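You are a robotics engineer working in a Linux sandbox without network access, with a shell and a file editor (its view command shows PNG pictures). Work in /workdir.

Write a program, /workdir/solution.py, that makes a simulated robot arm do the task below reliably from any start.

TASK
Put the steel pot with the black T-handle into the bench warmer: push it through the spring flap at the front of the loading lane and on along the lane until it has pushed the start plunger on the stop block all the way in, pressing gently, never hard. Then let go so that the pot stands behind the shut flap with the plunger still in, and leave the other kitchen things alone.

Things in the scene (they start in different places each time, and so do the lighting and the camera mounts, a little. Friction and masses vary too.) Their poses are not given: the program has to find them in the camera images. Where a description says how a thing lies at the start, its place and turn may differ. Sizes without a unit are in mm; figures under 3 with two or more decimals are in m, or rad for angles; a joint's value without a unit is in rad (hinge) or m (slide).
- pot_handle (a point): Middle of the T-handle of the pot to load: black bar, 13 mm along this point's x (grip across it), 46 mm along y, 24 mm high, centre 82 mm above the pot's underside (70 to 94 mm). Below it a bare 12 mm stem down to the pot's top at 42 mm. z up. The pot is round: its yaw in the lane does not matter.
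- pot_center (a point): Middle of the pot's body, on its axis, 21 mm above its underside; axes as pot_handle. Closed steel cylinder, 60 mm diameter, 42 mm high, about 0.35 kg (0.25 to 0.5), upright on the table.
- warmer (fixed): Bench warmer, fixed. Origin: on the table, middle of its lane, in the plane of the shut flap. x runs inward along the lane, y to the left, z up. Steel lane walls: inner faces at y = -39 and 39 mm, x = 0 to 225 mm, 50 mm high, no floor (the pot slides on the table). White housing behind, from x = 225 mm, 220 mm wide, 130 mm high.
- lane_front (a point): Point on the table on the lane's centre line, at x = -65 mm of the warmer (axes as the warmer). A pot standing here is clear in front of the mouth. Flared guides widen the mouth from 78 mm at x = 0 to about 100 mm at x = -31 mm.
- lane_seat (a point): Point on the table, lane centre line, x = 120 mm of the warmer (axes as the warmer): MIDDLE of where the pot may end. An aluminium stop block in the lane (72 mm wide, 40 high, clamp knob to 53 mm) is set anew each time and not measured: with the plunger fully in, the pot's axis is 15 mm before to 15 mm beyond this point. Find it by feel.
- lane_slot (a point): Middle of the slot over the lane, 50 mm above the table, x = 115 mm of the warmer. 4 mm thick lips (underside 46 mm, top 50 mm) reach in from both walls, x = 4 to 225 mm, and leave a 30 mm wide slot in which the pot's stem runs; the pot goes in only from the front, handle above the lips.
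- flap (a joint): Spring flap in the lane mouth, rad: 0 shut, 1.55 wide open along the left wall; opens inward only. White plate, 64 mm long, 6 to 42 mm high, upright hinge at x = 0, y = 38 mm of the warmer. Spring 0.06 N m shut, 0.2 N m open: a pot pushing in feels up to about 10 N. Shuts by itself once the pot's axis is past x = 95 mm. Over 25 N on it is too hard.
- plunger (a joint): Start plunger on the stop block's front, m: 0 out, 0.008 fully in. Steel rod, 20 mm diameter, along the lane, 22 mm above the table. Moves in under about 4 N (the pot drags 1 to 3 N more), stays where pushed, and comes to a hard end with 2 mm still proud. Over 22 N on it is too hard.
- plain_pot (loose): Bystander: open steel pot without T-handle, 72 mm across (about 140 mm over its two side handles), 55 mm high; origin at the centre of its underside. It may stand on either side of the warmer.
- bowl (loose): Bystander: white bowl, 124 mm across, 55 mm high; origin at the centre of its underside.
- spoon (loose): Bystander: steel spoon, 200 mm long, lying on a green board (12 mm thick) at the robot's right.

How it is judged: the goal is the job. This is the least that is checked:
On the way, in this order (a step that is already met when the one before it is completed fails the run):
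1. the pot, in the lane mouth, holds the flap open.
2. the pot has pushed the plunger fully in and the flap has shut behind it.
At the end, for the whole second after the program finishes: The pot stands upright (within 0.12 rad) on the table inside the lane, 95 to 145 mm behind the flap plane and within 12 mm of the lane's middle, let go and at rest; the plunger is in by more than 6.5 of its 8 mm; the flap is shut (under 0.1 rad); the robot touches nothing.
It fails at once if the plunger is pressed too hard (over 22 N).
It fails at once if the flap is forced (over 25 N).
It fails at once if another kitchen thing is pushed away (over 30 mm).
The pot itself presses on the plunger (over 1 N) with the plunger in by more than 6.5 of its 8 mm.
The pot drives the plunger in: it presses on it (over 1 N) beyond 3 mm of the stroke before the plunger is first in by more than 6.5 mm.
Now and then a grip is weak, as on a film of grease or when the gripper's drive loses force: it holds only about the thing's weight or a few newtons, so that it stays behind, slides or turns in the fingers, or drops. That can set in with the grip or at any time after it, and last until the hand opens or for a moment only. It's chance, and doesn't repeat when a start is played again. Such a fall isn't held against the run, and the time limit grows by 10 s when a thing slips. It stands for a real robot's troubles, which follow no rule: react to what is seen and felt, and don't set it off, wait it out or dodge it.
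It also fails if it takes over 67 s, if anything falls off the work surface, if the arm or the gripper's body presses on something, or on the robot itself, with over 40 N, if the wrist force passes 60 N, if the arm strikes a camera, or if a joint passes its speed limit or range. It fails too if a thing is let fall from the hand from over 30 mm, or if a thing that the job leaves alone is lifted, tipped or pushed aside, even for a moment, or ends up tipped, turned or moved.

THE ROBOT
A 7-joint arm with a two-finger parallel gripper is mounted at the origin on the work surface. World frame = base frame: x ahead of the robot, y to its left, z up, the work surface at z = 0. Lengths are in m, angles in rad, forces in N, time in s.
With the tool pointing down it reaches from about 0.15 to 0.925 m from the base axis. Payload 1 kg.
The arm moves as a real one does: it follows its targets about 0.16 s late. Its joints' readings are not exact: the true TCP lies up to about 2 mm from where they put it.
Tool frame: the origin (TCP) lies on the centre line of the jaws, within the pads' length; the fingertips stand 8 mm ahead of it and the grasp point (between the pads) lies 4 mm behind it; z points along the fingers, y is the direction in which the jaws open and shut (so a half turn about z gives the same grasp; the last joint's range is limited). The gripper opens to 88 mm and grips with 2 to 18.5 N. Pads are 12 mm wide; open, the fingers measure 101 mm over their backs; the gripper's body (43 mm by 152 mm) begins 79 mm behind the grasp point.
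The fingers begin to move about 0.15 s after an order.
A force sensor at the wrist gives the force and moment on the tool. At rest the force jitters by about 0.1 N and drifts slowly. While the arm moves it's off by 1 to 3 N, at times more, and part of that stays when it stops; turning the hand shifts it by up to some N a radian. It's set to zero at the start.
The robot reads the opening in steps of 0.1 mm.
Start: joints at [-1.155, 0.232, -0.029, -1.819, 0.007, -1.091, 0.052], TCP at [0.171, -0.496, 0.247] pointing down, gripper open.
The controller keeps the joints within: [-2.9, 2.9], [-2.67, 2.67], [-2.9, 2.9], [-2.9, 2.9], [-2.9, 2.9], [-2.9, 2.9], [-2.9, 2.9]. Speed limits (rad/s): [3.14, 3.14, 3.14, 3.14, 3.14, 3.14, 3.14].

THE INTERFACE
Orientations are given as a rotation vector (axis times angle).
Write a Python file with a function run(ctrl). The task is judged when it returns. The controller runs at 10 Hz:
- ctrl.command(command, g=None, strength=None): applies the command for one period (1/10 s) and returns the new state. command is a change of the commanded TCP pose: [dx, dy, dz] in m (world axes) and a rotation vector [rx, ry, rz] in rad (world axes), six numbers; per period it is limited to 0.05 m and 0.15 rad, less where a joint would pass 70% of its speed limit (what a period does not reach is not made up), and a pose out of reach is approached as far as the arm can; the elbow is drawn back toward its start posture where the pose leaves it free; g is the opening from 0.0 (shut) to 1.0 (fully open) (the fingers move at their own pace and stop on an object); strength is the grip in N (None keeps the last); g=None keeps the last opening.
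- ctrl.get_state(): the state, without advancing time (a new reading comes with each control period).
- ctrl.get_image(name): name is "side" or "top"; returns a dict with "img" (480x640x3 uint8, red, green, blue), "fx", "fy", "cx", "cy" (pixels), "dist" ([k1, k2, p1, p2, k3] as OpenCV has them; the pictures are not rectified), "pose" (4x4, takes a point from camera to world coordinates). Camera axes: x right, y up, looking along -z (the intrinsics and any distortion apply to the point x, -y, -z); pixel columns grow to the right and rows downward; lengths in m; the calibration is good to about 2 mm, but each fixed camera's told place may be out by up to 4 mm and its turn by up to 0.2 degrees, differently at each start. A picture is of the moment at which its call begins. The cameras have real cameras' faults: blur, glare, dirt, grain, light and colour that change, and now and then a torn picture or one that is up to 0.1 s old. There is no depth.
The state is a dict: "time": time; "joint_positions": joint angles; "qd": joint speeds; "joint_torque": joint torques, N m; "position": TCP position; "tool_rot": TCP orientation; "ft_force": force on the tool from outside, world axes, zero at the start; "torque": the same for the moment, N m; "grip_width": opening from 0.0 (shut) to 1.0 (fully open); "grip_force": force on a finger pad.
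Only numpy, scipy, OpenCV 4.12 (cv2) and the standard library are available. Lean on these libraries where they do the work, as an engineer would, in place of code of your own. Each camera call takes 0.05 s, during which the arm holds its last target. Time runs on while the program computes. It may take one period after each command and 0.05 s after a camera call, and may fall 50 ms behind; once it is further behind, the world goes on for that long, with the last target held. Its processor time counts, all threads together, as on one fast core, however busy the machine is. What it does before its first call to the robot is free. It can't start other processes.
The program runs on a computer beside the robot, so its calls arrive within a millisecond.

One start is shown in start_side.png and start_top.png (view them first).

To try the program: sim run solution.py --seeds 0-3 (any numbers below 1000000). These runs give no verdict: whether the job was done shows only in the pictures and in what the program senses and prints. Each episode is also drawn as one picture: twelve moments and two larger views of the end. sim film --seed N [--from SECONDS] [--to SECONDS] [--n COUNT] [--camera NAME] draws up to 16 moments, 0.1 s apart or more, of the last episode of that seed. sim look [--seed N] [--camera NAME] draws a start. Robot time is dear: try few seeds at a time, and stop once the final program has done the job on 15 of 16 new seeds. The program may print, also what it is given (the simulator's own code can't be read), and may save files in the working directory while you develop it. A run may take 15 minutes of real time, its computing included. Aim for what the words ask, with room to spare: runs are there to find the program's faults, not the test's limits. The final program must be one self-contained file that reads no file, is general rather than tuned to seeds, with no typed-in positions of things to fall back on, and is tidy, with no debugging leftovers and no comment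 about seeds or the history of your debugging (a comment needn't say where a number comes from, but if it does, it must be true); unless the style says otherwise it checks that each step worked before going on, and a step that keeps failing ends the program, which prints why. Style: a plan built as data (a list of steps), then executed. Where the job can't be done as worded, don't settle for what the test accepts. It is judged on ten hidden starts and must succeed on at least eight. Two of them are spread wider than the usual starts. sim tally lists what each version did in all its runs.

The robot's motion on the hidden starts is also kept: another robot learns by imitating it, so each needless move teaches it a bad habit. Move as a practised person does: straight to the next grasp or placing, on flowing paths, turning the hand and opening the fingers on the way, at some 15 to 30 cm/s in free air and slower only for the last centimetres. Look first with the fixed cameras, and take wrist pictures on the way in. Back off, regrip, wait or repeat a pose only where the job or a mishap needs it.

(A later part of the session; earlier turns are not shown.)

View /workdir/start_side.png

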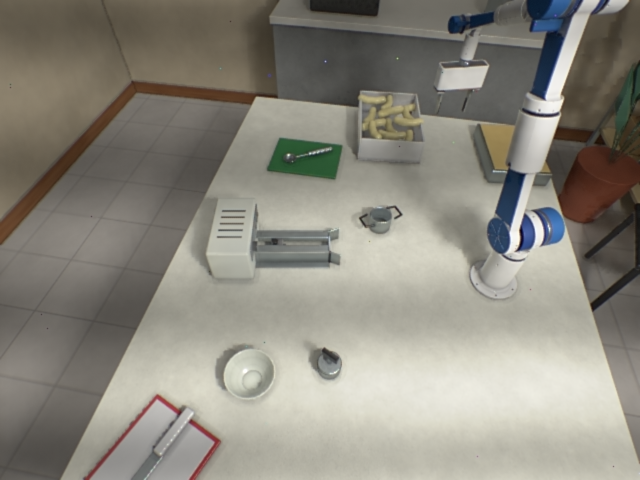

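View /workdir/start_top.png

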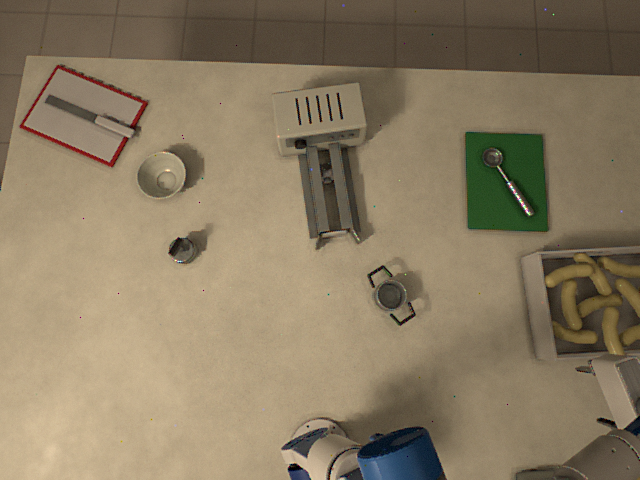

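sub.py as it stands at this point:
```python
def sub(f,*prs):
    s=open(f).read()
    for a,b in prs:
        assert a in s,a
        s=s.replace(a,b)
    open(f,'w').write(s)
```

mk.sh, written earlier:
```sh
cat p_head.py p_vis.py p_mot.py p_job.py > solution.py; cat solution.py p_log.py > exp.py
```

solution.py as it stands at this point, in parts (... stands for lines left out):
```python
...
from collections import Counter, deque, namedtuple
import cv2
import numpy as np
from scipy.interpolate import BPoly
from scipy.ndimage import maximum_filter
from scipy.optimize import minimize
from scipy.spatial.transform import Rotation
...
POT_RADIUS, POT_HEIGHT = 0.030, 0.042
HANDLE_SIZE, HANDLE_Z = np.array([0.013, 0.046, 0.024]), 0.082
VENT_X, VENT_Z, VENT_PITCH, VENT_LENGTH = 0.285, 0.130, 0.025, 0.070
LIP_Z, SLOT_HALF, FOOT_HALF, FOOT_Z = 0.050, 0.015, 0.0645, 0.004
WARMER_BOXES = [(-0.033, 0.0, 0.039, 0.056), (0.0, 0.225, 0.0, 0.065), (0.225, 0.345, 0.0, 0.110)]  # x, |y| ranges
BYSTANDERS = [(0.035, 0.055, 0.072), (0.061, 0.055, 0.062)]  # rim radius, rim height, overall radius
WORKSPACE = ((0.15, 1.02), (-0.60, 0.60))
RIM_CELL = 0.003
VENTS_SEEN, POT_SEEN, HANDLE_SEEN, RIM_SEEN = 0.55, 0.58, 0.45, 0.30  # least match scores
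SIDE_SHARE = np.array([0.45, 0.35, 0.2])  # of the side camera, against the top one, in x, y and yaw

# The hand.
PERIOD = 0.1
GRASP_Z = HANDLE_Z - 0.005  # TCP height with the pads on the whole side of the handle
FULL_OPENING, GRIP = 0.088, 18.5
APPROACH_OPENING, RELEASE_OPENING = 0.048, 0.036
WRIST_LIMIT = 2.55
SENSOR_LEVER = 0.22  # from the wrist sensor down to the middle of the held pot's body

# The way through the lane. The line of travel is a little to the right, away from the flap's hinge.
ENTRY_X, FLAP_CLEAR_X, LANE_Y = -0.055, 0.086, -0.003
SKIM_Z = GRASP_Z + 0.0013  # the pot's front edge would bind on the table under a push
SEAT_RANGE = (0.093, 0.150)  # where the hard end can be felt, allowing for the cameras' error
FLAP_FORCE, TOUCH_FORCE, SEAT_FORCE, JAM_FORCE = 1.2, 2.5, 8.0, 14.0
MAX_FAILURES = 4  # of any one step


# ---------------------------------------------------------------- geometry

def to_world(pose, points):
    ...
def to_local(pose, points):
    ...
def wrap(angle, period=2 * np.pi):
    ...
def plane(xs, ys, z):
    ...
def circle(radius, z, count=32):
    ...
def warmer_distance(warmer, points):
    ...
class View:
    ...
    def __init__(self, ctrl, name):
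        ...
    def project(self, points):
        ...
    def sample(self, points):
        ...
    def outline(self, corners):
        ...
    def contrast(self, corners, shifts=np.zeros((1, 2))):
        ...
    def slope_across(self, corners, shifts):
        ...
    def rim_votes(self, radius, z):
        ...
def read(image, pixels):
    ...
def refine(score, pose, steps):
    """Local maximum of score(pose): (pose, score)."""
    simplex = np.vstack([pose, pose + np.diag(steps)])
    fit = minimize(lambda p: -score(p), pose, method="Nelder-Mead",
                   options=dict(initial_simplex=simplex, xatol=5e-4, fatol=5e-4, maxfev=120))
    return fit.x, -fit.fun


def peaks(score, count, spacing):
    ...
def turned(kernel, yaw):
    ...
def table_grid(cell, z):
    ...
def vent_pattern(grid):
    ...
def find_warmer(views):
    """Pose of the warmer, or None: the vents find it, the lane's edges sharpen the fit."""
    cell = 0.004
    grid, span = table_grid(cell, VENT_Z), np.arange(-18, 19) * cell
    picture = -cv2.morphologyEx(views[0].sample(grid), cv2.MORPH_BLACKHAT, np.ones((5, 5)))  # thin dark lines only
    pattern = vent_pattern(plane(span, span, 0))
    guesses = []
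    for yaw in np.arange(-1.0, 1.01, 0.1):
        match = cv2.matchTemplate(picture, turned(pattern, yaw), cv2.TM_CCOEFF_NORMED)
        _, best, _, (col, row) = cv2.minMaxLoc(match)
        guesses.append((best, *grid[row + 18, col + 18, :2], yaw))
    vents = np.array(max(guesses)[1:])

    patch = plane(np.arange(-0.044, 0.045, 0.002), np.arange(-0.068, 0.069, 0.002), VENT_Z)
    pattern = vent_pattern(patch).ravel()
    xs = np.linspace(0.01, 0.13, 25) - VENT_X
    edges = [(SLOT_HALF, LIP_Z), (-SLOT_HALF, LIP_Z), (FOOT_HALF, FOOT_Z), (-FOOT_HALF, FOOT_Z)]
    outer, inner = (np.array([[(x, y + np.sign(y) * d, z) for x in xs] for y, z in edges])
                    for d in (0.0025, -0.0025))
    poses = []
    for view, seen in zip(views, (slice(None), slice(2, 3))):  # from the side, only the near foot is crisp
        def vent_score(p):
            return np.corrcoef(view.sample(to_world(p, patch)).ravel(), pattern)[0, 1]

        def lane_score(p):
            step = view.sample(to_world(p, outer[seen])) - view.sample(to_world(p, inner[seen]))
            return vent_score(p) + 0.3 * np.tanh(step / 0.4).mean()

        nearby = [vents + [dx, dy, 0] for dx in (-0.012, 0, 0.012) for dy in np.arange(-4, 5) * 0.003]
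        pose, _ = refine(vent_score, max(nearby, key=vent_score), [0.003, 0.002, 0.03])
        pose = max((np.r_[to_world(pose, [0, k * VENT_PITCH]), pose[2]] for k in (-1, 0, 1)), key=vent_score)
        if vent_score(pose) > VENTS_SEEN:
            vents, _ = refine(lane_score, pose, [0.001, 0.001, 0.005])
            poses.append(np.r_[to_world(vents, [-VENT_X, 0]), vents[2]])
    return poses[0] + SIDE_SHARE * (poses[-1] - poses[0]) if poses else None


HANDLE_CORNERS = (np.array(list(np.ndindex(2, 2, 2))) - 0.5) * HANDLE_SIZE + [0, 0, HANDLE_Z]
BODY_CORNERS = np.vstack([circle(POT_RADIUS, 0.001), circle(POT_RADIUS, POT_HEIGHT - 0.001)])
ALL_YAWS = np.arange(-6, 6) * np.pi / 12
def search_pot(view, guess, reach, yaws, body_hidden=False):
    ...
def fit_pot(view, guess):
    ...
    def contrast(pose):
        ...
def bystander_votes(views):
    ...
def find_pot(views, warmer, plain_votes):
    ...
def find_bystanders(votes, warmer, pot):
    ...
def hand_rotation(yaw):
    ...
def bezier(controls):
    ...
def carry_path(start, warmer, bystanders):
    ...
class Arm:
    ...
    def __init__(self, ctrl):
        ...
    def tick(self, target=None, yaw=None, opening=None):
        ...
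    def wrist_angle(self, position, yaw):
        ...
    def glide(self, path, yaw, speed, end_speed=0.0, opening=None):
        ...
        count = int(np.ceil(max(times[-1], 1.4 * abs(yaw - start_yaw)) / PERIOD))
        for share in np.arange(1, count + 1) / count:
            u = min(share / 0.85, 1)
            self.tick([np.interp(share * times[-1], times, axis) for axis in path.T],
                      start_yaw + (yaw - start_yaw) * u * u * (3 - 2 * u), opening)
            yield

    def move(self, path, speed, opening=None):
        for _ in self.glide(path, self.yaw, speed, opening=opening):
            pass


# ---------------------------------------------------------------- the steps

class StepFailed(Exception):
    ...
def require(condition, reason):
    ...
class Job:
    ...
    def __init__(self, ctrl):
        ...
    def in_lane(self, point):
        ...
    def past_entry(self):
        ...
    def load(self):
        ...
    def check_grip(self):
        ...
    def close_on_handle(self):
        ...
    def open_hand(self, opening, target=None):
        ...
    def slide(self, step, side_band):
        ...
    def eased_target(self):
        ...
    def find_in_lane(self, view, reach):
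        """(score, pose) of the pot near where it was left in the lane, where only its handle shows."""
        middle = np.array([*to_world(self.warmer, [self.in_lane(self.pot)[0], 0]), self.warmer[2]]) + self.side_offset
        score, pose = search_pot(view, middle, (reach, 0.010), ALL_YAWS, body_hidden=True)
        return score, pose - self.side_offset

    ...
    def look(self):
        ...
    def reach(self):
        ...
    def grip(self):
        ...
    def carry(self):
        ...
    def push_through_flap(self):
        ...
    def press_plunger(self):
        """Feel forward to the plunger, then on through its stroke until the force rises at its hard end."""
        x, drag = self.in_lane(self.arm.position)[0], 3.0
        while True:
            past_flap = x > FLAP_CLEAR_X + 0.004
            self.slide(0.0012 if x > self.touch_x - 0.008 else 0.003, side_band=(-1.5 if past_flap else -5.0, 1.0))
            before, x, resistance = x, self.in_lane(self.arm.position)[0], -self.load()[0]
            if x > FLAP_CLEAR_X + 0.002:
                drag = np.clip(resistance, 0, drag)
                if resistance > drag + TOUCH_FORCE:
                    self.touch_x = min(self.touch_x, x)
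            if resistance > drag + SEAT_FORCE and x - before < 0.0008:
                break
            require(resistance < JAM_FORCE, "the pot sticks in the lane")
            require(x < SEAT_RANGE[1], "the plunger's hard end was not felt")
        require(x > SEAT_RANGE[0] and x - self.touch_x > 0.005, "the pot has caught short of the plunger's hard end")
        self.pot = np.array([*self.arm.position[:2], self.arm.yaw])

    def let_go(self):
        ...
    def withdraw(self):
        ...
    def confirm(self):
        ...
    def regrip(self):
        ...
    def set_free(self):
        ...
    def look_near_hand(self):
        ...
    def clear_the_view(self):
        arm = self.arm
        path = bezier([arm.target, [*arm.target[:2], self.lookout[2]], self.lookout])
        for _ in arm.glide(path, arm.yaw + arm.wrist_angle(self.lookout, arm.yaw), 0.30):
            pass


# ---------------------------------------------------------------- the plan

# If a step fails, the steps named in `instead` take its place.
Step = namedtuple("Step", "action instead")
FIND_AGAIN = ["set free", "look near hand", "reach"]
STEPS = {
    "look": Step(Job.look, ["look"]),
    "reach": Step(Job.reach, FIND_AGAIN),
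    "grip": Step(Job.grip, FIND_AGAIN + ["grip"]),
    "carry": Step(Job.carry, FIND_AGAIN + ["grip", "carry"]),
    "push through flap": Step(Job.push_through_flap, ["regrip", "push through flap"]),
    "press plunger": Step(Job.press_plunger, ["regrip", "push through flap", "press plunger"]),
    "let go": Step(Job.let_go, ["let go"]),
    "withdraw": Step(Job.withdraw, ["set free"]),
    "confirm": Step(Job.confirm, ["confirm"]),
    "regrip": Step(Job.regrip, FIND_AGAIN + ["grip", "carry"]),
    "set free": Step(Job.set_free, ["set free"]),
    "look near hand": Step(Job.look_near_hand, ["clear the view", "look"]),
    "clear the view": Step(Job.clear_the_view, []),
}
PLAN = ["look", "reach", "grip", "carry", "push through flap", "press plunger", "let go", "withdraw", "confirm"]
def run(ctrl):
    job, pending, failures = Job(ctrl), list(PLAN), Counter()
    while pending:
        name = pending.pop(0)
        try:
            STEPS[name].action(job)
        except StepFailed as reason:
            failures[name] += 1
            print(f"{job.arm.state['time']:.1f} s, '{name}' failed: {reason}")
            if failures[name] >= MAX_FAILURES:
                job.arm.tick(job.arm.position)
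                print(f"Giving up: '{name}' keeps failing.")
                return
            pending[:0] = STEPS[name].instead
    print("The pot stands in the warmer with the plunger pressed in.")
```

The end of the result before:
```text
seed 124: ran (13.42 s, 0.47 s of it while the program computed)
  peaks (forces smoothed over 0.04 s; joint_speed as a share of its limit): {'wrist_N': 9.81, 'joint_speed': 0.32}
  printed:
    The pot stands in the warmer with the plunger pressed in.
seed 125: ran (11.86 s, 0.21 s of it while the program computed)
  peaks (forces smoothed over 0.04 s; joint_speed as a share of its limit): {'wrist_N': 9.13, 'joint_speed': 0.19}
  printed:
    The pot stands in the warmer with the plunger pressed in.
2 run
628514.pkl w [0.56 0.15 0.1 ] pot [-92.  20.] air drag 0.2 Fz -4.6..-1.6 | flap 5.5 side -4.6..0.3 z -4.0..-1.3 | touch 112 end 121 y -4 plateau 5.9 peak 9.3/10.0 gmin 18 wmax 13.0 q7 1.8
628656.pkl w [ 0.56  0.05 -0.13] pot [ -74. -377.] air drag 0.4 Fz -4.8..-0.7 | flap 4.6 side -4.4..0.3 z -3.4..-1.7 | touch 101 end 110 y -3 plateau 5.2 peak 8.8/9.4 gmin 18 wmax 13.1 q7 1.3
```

```bash
cd /workdir; python3 - <<'E'
from sub import sub
sub('p_vis.py',('"""Local maximum of score(pose): (pose, score)."""','"""The pose near the given one at which score(pose) is highest."""'),("    return fit.x, -fit.fun","    return fit.x"),("pose, _ = refine","pose = refine"),("vents, _ = refine","vents = refine"),("0.06])[0]","0.06])"),
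("        pose = max((np.r_","        # The fit may have settled one vent to the side.\n        pose = max((np.r_"))
sub('p_mot.py',("path, speed, opening=None):\n        for _ in self.glide(path, self.yaw, speed, opening=opening):","path, speed, yaw=None):\n        for _ in self.glide(path, self.yaw if yaw is None else yaw, speed):"))
sub('p_head.py',("RIM_CELL = 0.003","\n# Vision.\nRIM_CELL = 0.003"),("# the pot's front edge would bind on the table under a push","# just off the table, where a push would dig the pot's front edge in"),
("1.2, 2.5, 8.0, 14.0","1.2, 2.5, 8.0, 14.0  # N against the push"))
s=open('p_job.py').read();a=s.index("# If a step fails");b=s.index("PLAN = [")
sub('p_job.py',(s[a:b],'''# When a step fails, the steps named in `instead` take its place; from its third failure on,
# those in `last_resort`, if it has any.
Step = namedtuple("Step", "action instead last_resort", defaults=[None])
FIND_AGAIN = ["set free", "look near hand", "reach"]
FETCH_AGAIN = FIND_AGAIN + ["grip", "carry"]
PUSH_IN = ["push through flap", "press plunger"]
STEPS = {
    "look": Step(Job.look, ["look"]),
    "reach": Step(Job.reach, FIND_AGAIN),
    "grip": Step(Job.grip, FIND_AGAIN + ["grip"]),
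    "carry": Step(Job.carry, FETCH_AGAIN),
    "push through flap": Step(Job.push_through_flap, ["regrip", "push through flap"],
                              FETCH_AGAIN + ["push through flap"]),
    "press plunger": Step(Job.press_plunger, ["regrip"] + PUSH_IN, FETCH_AGAIN + PUSH_IN),
    "let go": Step(Job.let_go, ["let go"]),
    "withdraw": Step(Job.withdraw, ["set free"]),
    "confirm": Step(Job.confirm, ["confirm"]),
    "regrip": Step(Job.regrip, FETCH_AGAIN),
    "set free": Step(Job.set_free, ["set free"]),
    "look near hand": Step(Job.look_near_hand, ["clear the view", "look"]),
    "clear the view": Step(Job.clear_the_view, []),
}
'''),("        try:\n            STEPS[name].action(job)","        step = STEPS[name]\n        try:\n            step.action(job)"),
("pending[:0] = STEPS[name].instead","pending[:0] = step.last_resort if step.last_resort and failures[name] >= 3 else step.instead"),
('''        for _ in arm.glide(path, arm.yaw + arm.wrist_angle(self.lookout, arm.yaw), 0.30):
            pass
''','''        arm.move(path, 0.30, yaw=arm.yaw + arm.wrist_angle(self.lookout, arm.yaw))
'''),
("        self.pot = np.array([*self.arm.position[:2], self.arm.yaw])\n","""        self.pot = np.array([*self.arm.position[:2], self.arm.yaw])
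        print(f"Plunger felt from {1000 * self.touch_x:.0f} mm, hard end at {1000 * x:.0f} mm, {resistance:.1f} N.")
"""),
('''        middle = np.array([*to_world(self.warmer, [self.in_lane(self.pot)[0], 0]), self.warmer[2]]) + self.side_offset
        score, pose = search_pot(view, middle, (reach''','''        middle = np.r_[to_world(self.warmer, [self.in_lane(self.pot)[0], 0]), self.warmer[2]]
        score, pose = search_pot(view, middle + self.side_offset, (reach'''))
import cv2,numpy as np,time
P=np.random.rand(116000,3)+1;t=time.time();cv2.projectPoints(P,np.zeros(3),np.zeros(3),np.eye(3),np.zeros(5));print('projectPoints, one grid',time.time()-t)
E
sh mk.sh; python3 -m pyflakes solution.py; sim run solution.py --seeds 5000-5007 | grep -v drawn
```

```text
projectPoints, one grid 0.07245540618896484
seed 5000: ran (13.22 s, 0.27 s of it while the program computed)
  peaks (forces smoothed over 0.04 s; joint_speed as a share of its limit): {'wrist_N': 10.5, 'joint_speed': 0.46}
  printed:
    Plunger felt from 100 mm, hard end at 109 mm, 9.5 N.
    The pot stands in the warmer with the plunger pressed in.
seed 5001: ran (12.18 s, 0.23 s of it while the program computed)
  peaks (forces smoothed over 0.04 s; joint_speed as a share of its limit): {'wrist_N': 9.59, 'joint_speed': 0.3}
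  printed:
    Plunger felt from 122 mm, hard end at 131 mm, 8.6 N.
    The pot stands in the warmer with the plunger pressed in.
seed 5002: ran (12.12 s, 0.28 s of it while the program computed)
  peaks (forces smoothed over 0.04 s; joint_speed as a share of its limit): {'wrist_N': 9.82, 'joint_speed': 0.2}
  printed:
    Plunger felt from 100 mm, hard end at 109 mm, 9.1 N.
    The pot stands in the warmer with the plunger pressed in.
seed 5003: ran (13.87 s, 0.22 s of it while the program computed)
  peaks (forces smoothed over 0.04 s; joint_speed as a share of its limit): {'wrist_N': 10.49, 'joint_speed': 0.24}
  printed:
    Plunger felt from 104 mm, hard end at 114 mm, 9.5 N.
    The pot stands in the warmer with the plunger pressed in.
seed 5004: ran (12.12 s, 0.28 s of it while the program computed)
  peaks (forces smoothed over 0.04 s; joint_speed as a share of its limit): {'wrist_N': 10.94, 'joint_speed': 0.2}
  printed:
    Plunger felt from 100 mm, hard end at 109 mm, 9.6 N.
    The pot stands in the warmer with the plunger pressed in.
seed 5005: ran (14.34 s, 0.19 s of it while the program computed)
  peaks (forces smoothed over 0.04 s; joint_speed as a share of its limit): {'wrist_N': 10.38, 'joint_speed': 0.27}
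  printed:
    Plunger felt from 122 mm, hard end at 131 mm, 9.2 N.
    The pot stands in the warmer with the plunger pressed in.
seed 5006: ran (12.51 s, 0.26 s of it while the program computed)
  peaks (forces smoothed over 0.04 s; joint_speed as a share of its limit): {'wrist_N': 10.44, 'joint_speed': 0.36}
  printed:
    Plunger felt from 113 mm, hard end at 122 mm, 9.3 N.
    The pot stands in the warmer with the plunger pressed in.
seed 5007: ran (13.74 s, 0.49 s of it while the program computed)
  peaks (forces smoothed over 0.04 s; joint_speed as a share of its limit): {'wrist_N': 9.46, 'joint_speed': 0.36}
  printed:
    Plunger felt from 98 mm, hard end at 106 mm, 8.1 N.
    The pot stands in the warmer with the plunger pressed in.
8 run
```

```bash
cd /workdir; sim run solution.py --seeds 5008-5015 | grep -v drawn; sim tally | tail -32; python3 - <<'E'
import glob,cv2,numpy as np
o=[]
for s in range(5000,5016):
    im=cv2.imread(glob.glob(f'pics/film_*_{s}.png')[0])[675:,600:]
    c=cv2.resize(im[110:390,140:420],None,fx=1.7,fy=1.7,interpolation=cv2.INTER_CUBIC);cv2.putText(c,str(s),(5,25),0,.8,(0,0,255),2);o.append(c)
cv2.imwrite('z.png',np.vstack([np.hstack(o[i:i+4]) for i in range(0,16,4)]))
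E
```

View /workdir/z.png

```text
seed 5008: ran (16.66 s, 0.26 s of it while the program computed)
  peaks (forces smoothed over 0.04 s; joint_speed as a share of its limit): {'wrist_N': 10.7, 'joint_speed': 0.2}
  printed:
    6.7 s, 'carry' failed: the pot has slid down in the fingers
    Plunger felt from 100 mm, hard end at 109 mm, 9.3 N.
    The pot stands in the warmer with the plunger pressed in.
seed 5009: ran (12.27 s, 0.23 s of it while the program computed)
  peaks (forces smoothed over 0.04 s; joint_speed as a share of its limit): {'wrist_N': 11.5, 'joint_speed': 0.32}
  printed:
    Plunger felt from 105 mm, hard end at 113 mm, 9.2 N.
    The pot stands in the warmer with the plunger pressed in.
seed 5010: ran (13.5 s, 0.25 s of it while the program computed)
  peaks (forces smoothed over 0.04 s; joint_speed as a share of its limit): {'wrist_N': 10.88, 'joint_speed': 0.25}
  printed:
    6.2 s, 'push through flap' failed: the handle has slid in the fingers
    Plunger felt from 123 mm, hard end at 133 mm, 8.6 N.
    The pot stands in the warmer with the plunger pressed in.
seed 5011: ran (12.88 s, 0.33 s of it while the program computed)
  peaks (forces smoothed over 0.04 s; joint_speed as a share of its limit): {'wrist_N': 10.4, 'joint_speed': 0.26}
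  printed:
    Plunger felt from 128 mm, hard end at 136 mm, 8.6 N.
    The pot stands in the warmer with the plunger pressed in.
seed 5012: ran (20.5 s, 0.35 s of it while the program computed)
  peaks (forces smoothed over 0.04 s; joint_speed as a share of its limit): {'wrist_N': 11.94, 'joint_speed': 0.28}
  printed:
    6.6 s, 'carry' failed: the pot has slid down in the fingers
    10.2 s, 'carry' failed: the pot's weight has left the hand
    Plunger felt from 110 mm, hard end at 119 mm, 9.5 N.
    The pot stands in the warmer with the plunger pressed in.
seed 5013: ran (13.66 s, 0.21 s of it while the program computed)
  peaks (forces smoothed over 0.04 s; joint_speed as a share of its limit): {'wrist_N': 11.03, 'joint_speed': 0.42}
  printed:
    Plunger felt from 106 mm, hard end at 115 mm, 9.5 N.
    The pot stands in the warmer with the plunger pressed in.
seed 5014: ran (13.32 s, 0.27 s of it while the program computed)
  peaks (forces smoothed over 0.04 s; joint_speed as a share of its limit): {'wrist_N': 10.69, 'joint_speed': 0.36}
  printed:
    Plunger felt from 118 mm, hard end at 126 mm, 8.9 N.
    The pot stands in the warmer with the plunger pressed in.
seed 5015: ran (11.71 s, 0.16 s of it while the program computed)
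  peaks (forces smoothed over 0.04 s; joint_speed as a share of its limit): {'wrist_N': 9.46, 'joint_speed': 0.23}
  printed:
    Plunger felt from 107 mm, hard end at 116 mm, 8.6 N.
    The pot stands in the warmer with the plunger pressed in.
8 run
versions 1-8: 62 runs
version 9, id.py: 1 runs, on seeds 2; peak wrist force 12 N, highest fall 0 mm, largest shift of a thing to be left alone 0 mm
version 10, ia.py: 1 runs, on seeds 11; peak wrist force 10 N, highest fall 0 mm, largest shift of a thing to be left alone 0 mm
version 11, ib.py: 1 runs, on seeds 12; peak wrist force 9 N, highest fall 1 mm, largest shift of a thing to be left alone 0 mm
version 12, ic.py: 1 runs, on seeds 13; peak wrist force 10 N, highest fall 2 mm, largest shift of a thing to be left alone 0 mm
version 13, id.py: 1 runs, on seeds 14; peak wrist force 12 N, highest fall 0 mm, largest shift of a thing to be left alone 0 mm
version 14, ia.py: 1 runs, on seeds 15; peak wrist force 9 N, highest fall 0 mm, largest shift of a thing to be left alone 0 mm
version 15, ib.py: 1 runs, on seeds 0; peak wrist force 14 N, highest fall 0 mm, largest shift of a thing to be left alone 0 mm
version 16, ic.py: 1 runs, on seeds 0; peak wrist force 10 N, highest fall 1 mm, largest shift of a thing to be left alone 0 mm
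version 17, ia.py: 1 runs, on seeds 3; peak wrist force 11 N, highest fall 0 mm, largest shift of a thing to be left alone 0 mm
version 18, ib.py: 1 runs, on seeds 3; peak wrist force 10 N, highest fall 0 mm, largest shift of a thing to be left alone 0 mm
version 19, exp.py: 2 runs, on seeds 124-125; peak wrist force 10 N, highest fall 0 mm, largest shift of a thing to be left alone 0 mm
version 20, solution.py as it stands: 16 runs, on seeds 5000-5015; peak wrist force 12 N, highest fall 0 mm, largest shift of a thing to be left alone 0 mm
```

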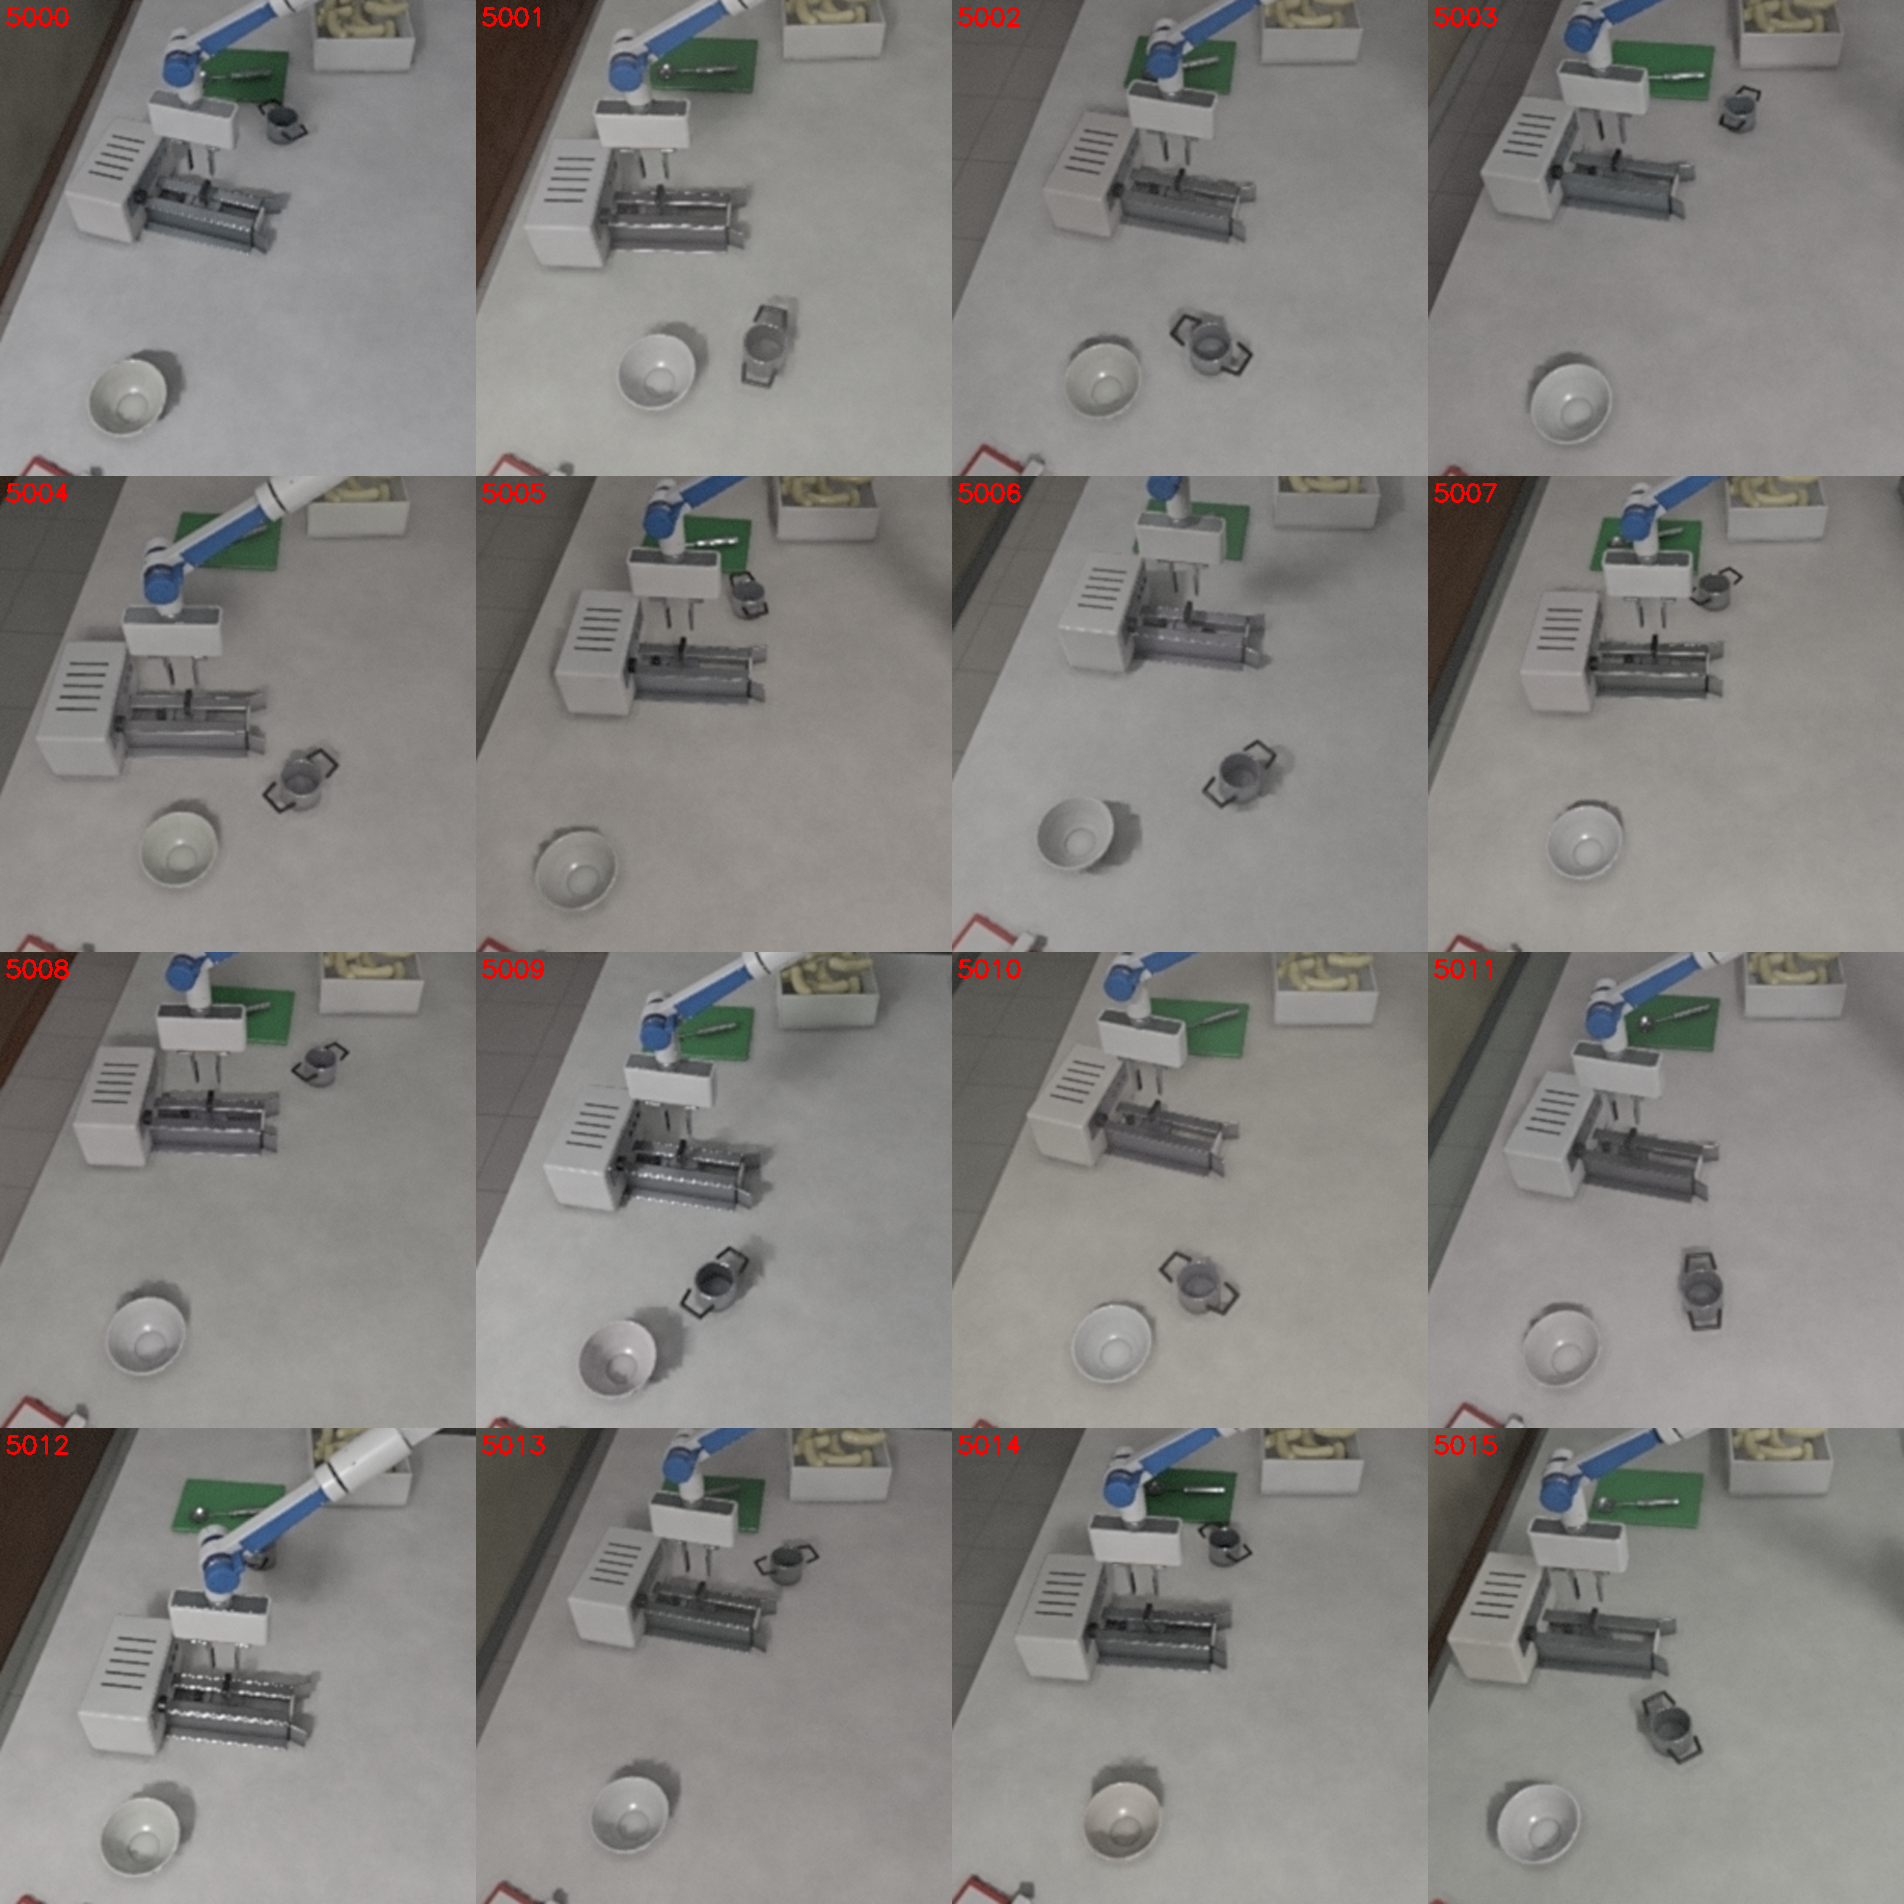

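```bash
cd /workdir; sim film --seed 5012 --from 4.8 --to 11 --n 16 --camera side; mkdir -p dev; mv p_*.py i?.py inj*.py exp.py t*.py z*.p* w.py w_*.png m_*.png mont.py grab.py dev.py show.py summ.py endv.py sub.py mk.sh R.pk data logs dev/; rm -rf __pycache__; ls; grep -n "print\|open(" solution.py; sim tally | tail -1
```

```text
picture: /workdir/pics/part_1_5012.png
dev
pics
solution.py
start_side.png
start_top.png
79:    """Distance in the table plane from world points to the warmer's footprint."""
563:        print(f"Plunger felt from {1000 * self.touch_x:.0f} mm, hard end at {1000 * x:.0f} mm, {resistance:.1f} N.")
653:            print(f"{job.arm.state['time']:.1f} s, '{name}' failed: {reason}")
656:                print(f"Giving up: '{name}' keeps failing.")
659:    print("The pot stands in the warmer with the plunger pressed in.")
version 20, solution.py as it stands: 16 runs, on seeds 5000-5015; peak wrist force 12 N, highest fall 0 mm, largest shift of a thing to be left alone 0 mm
```

View /workdir/pics/part_1_5012.png

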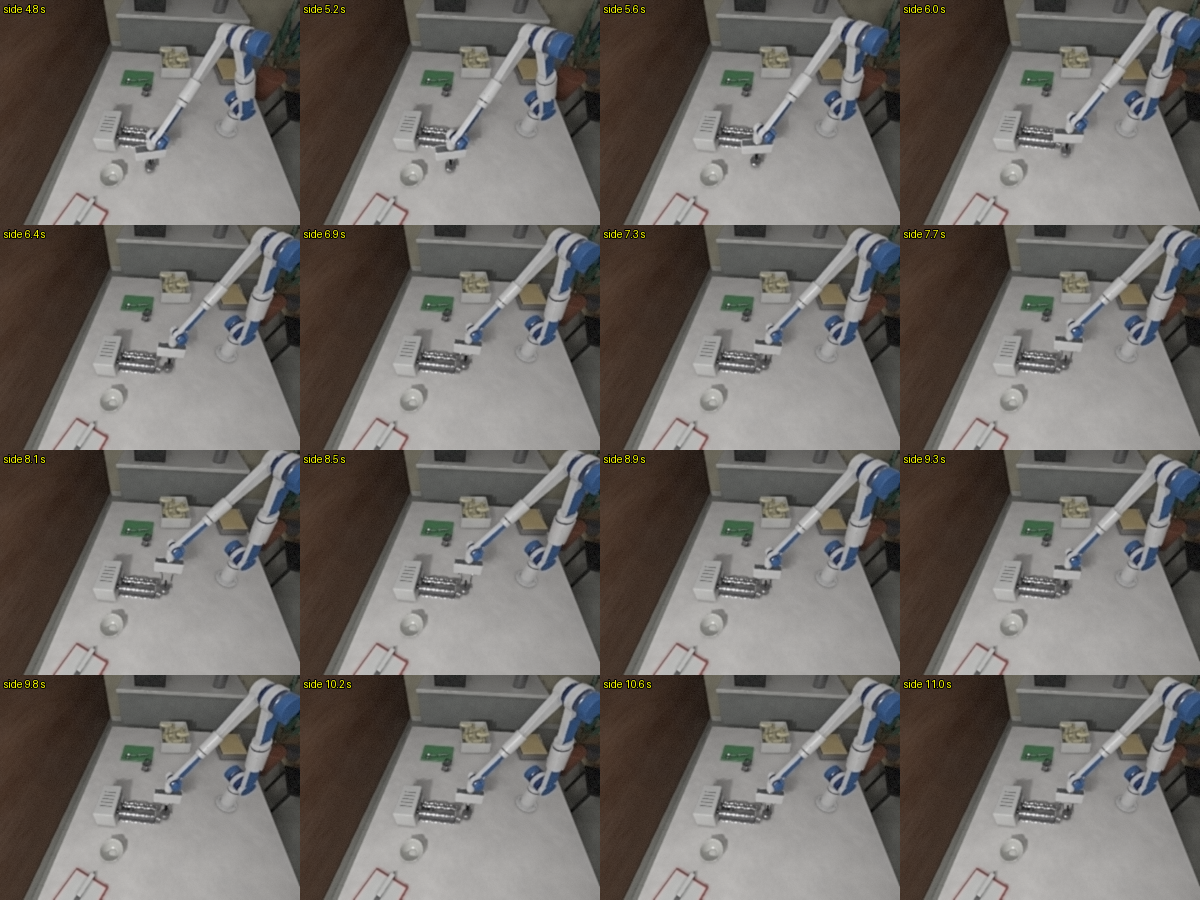

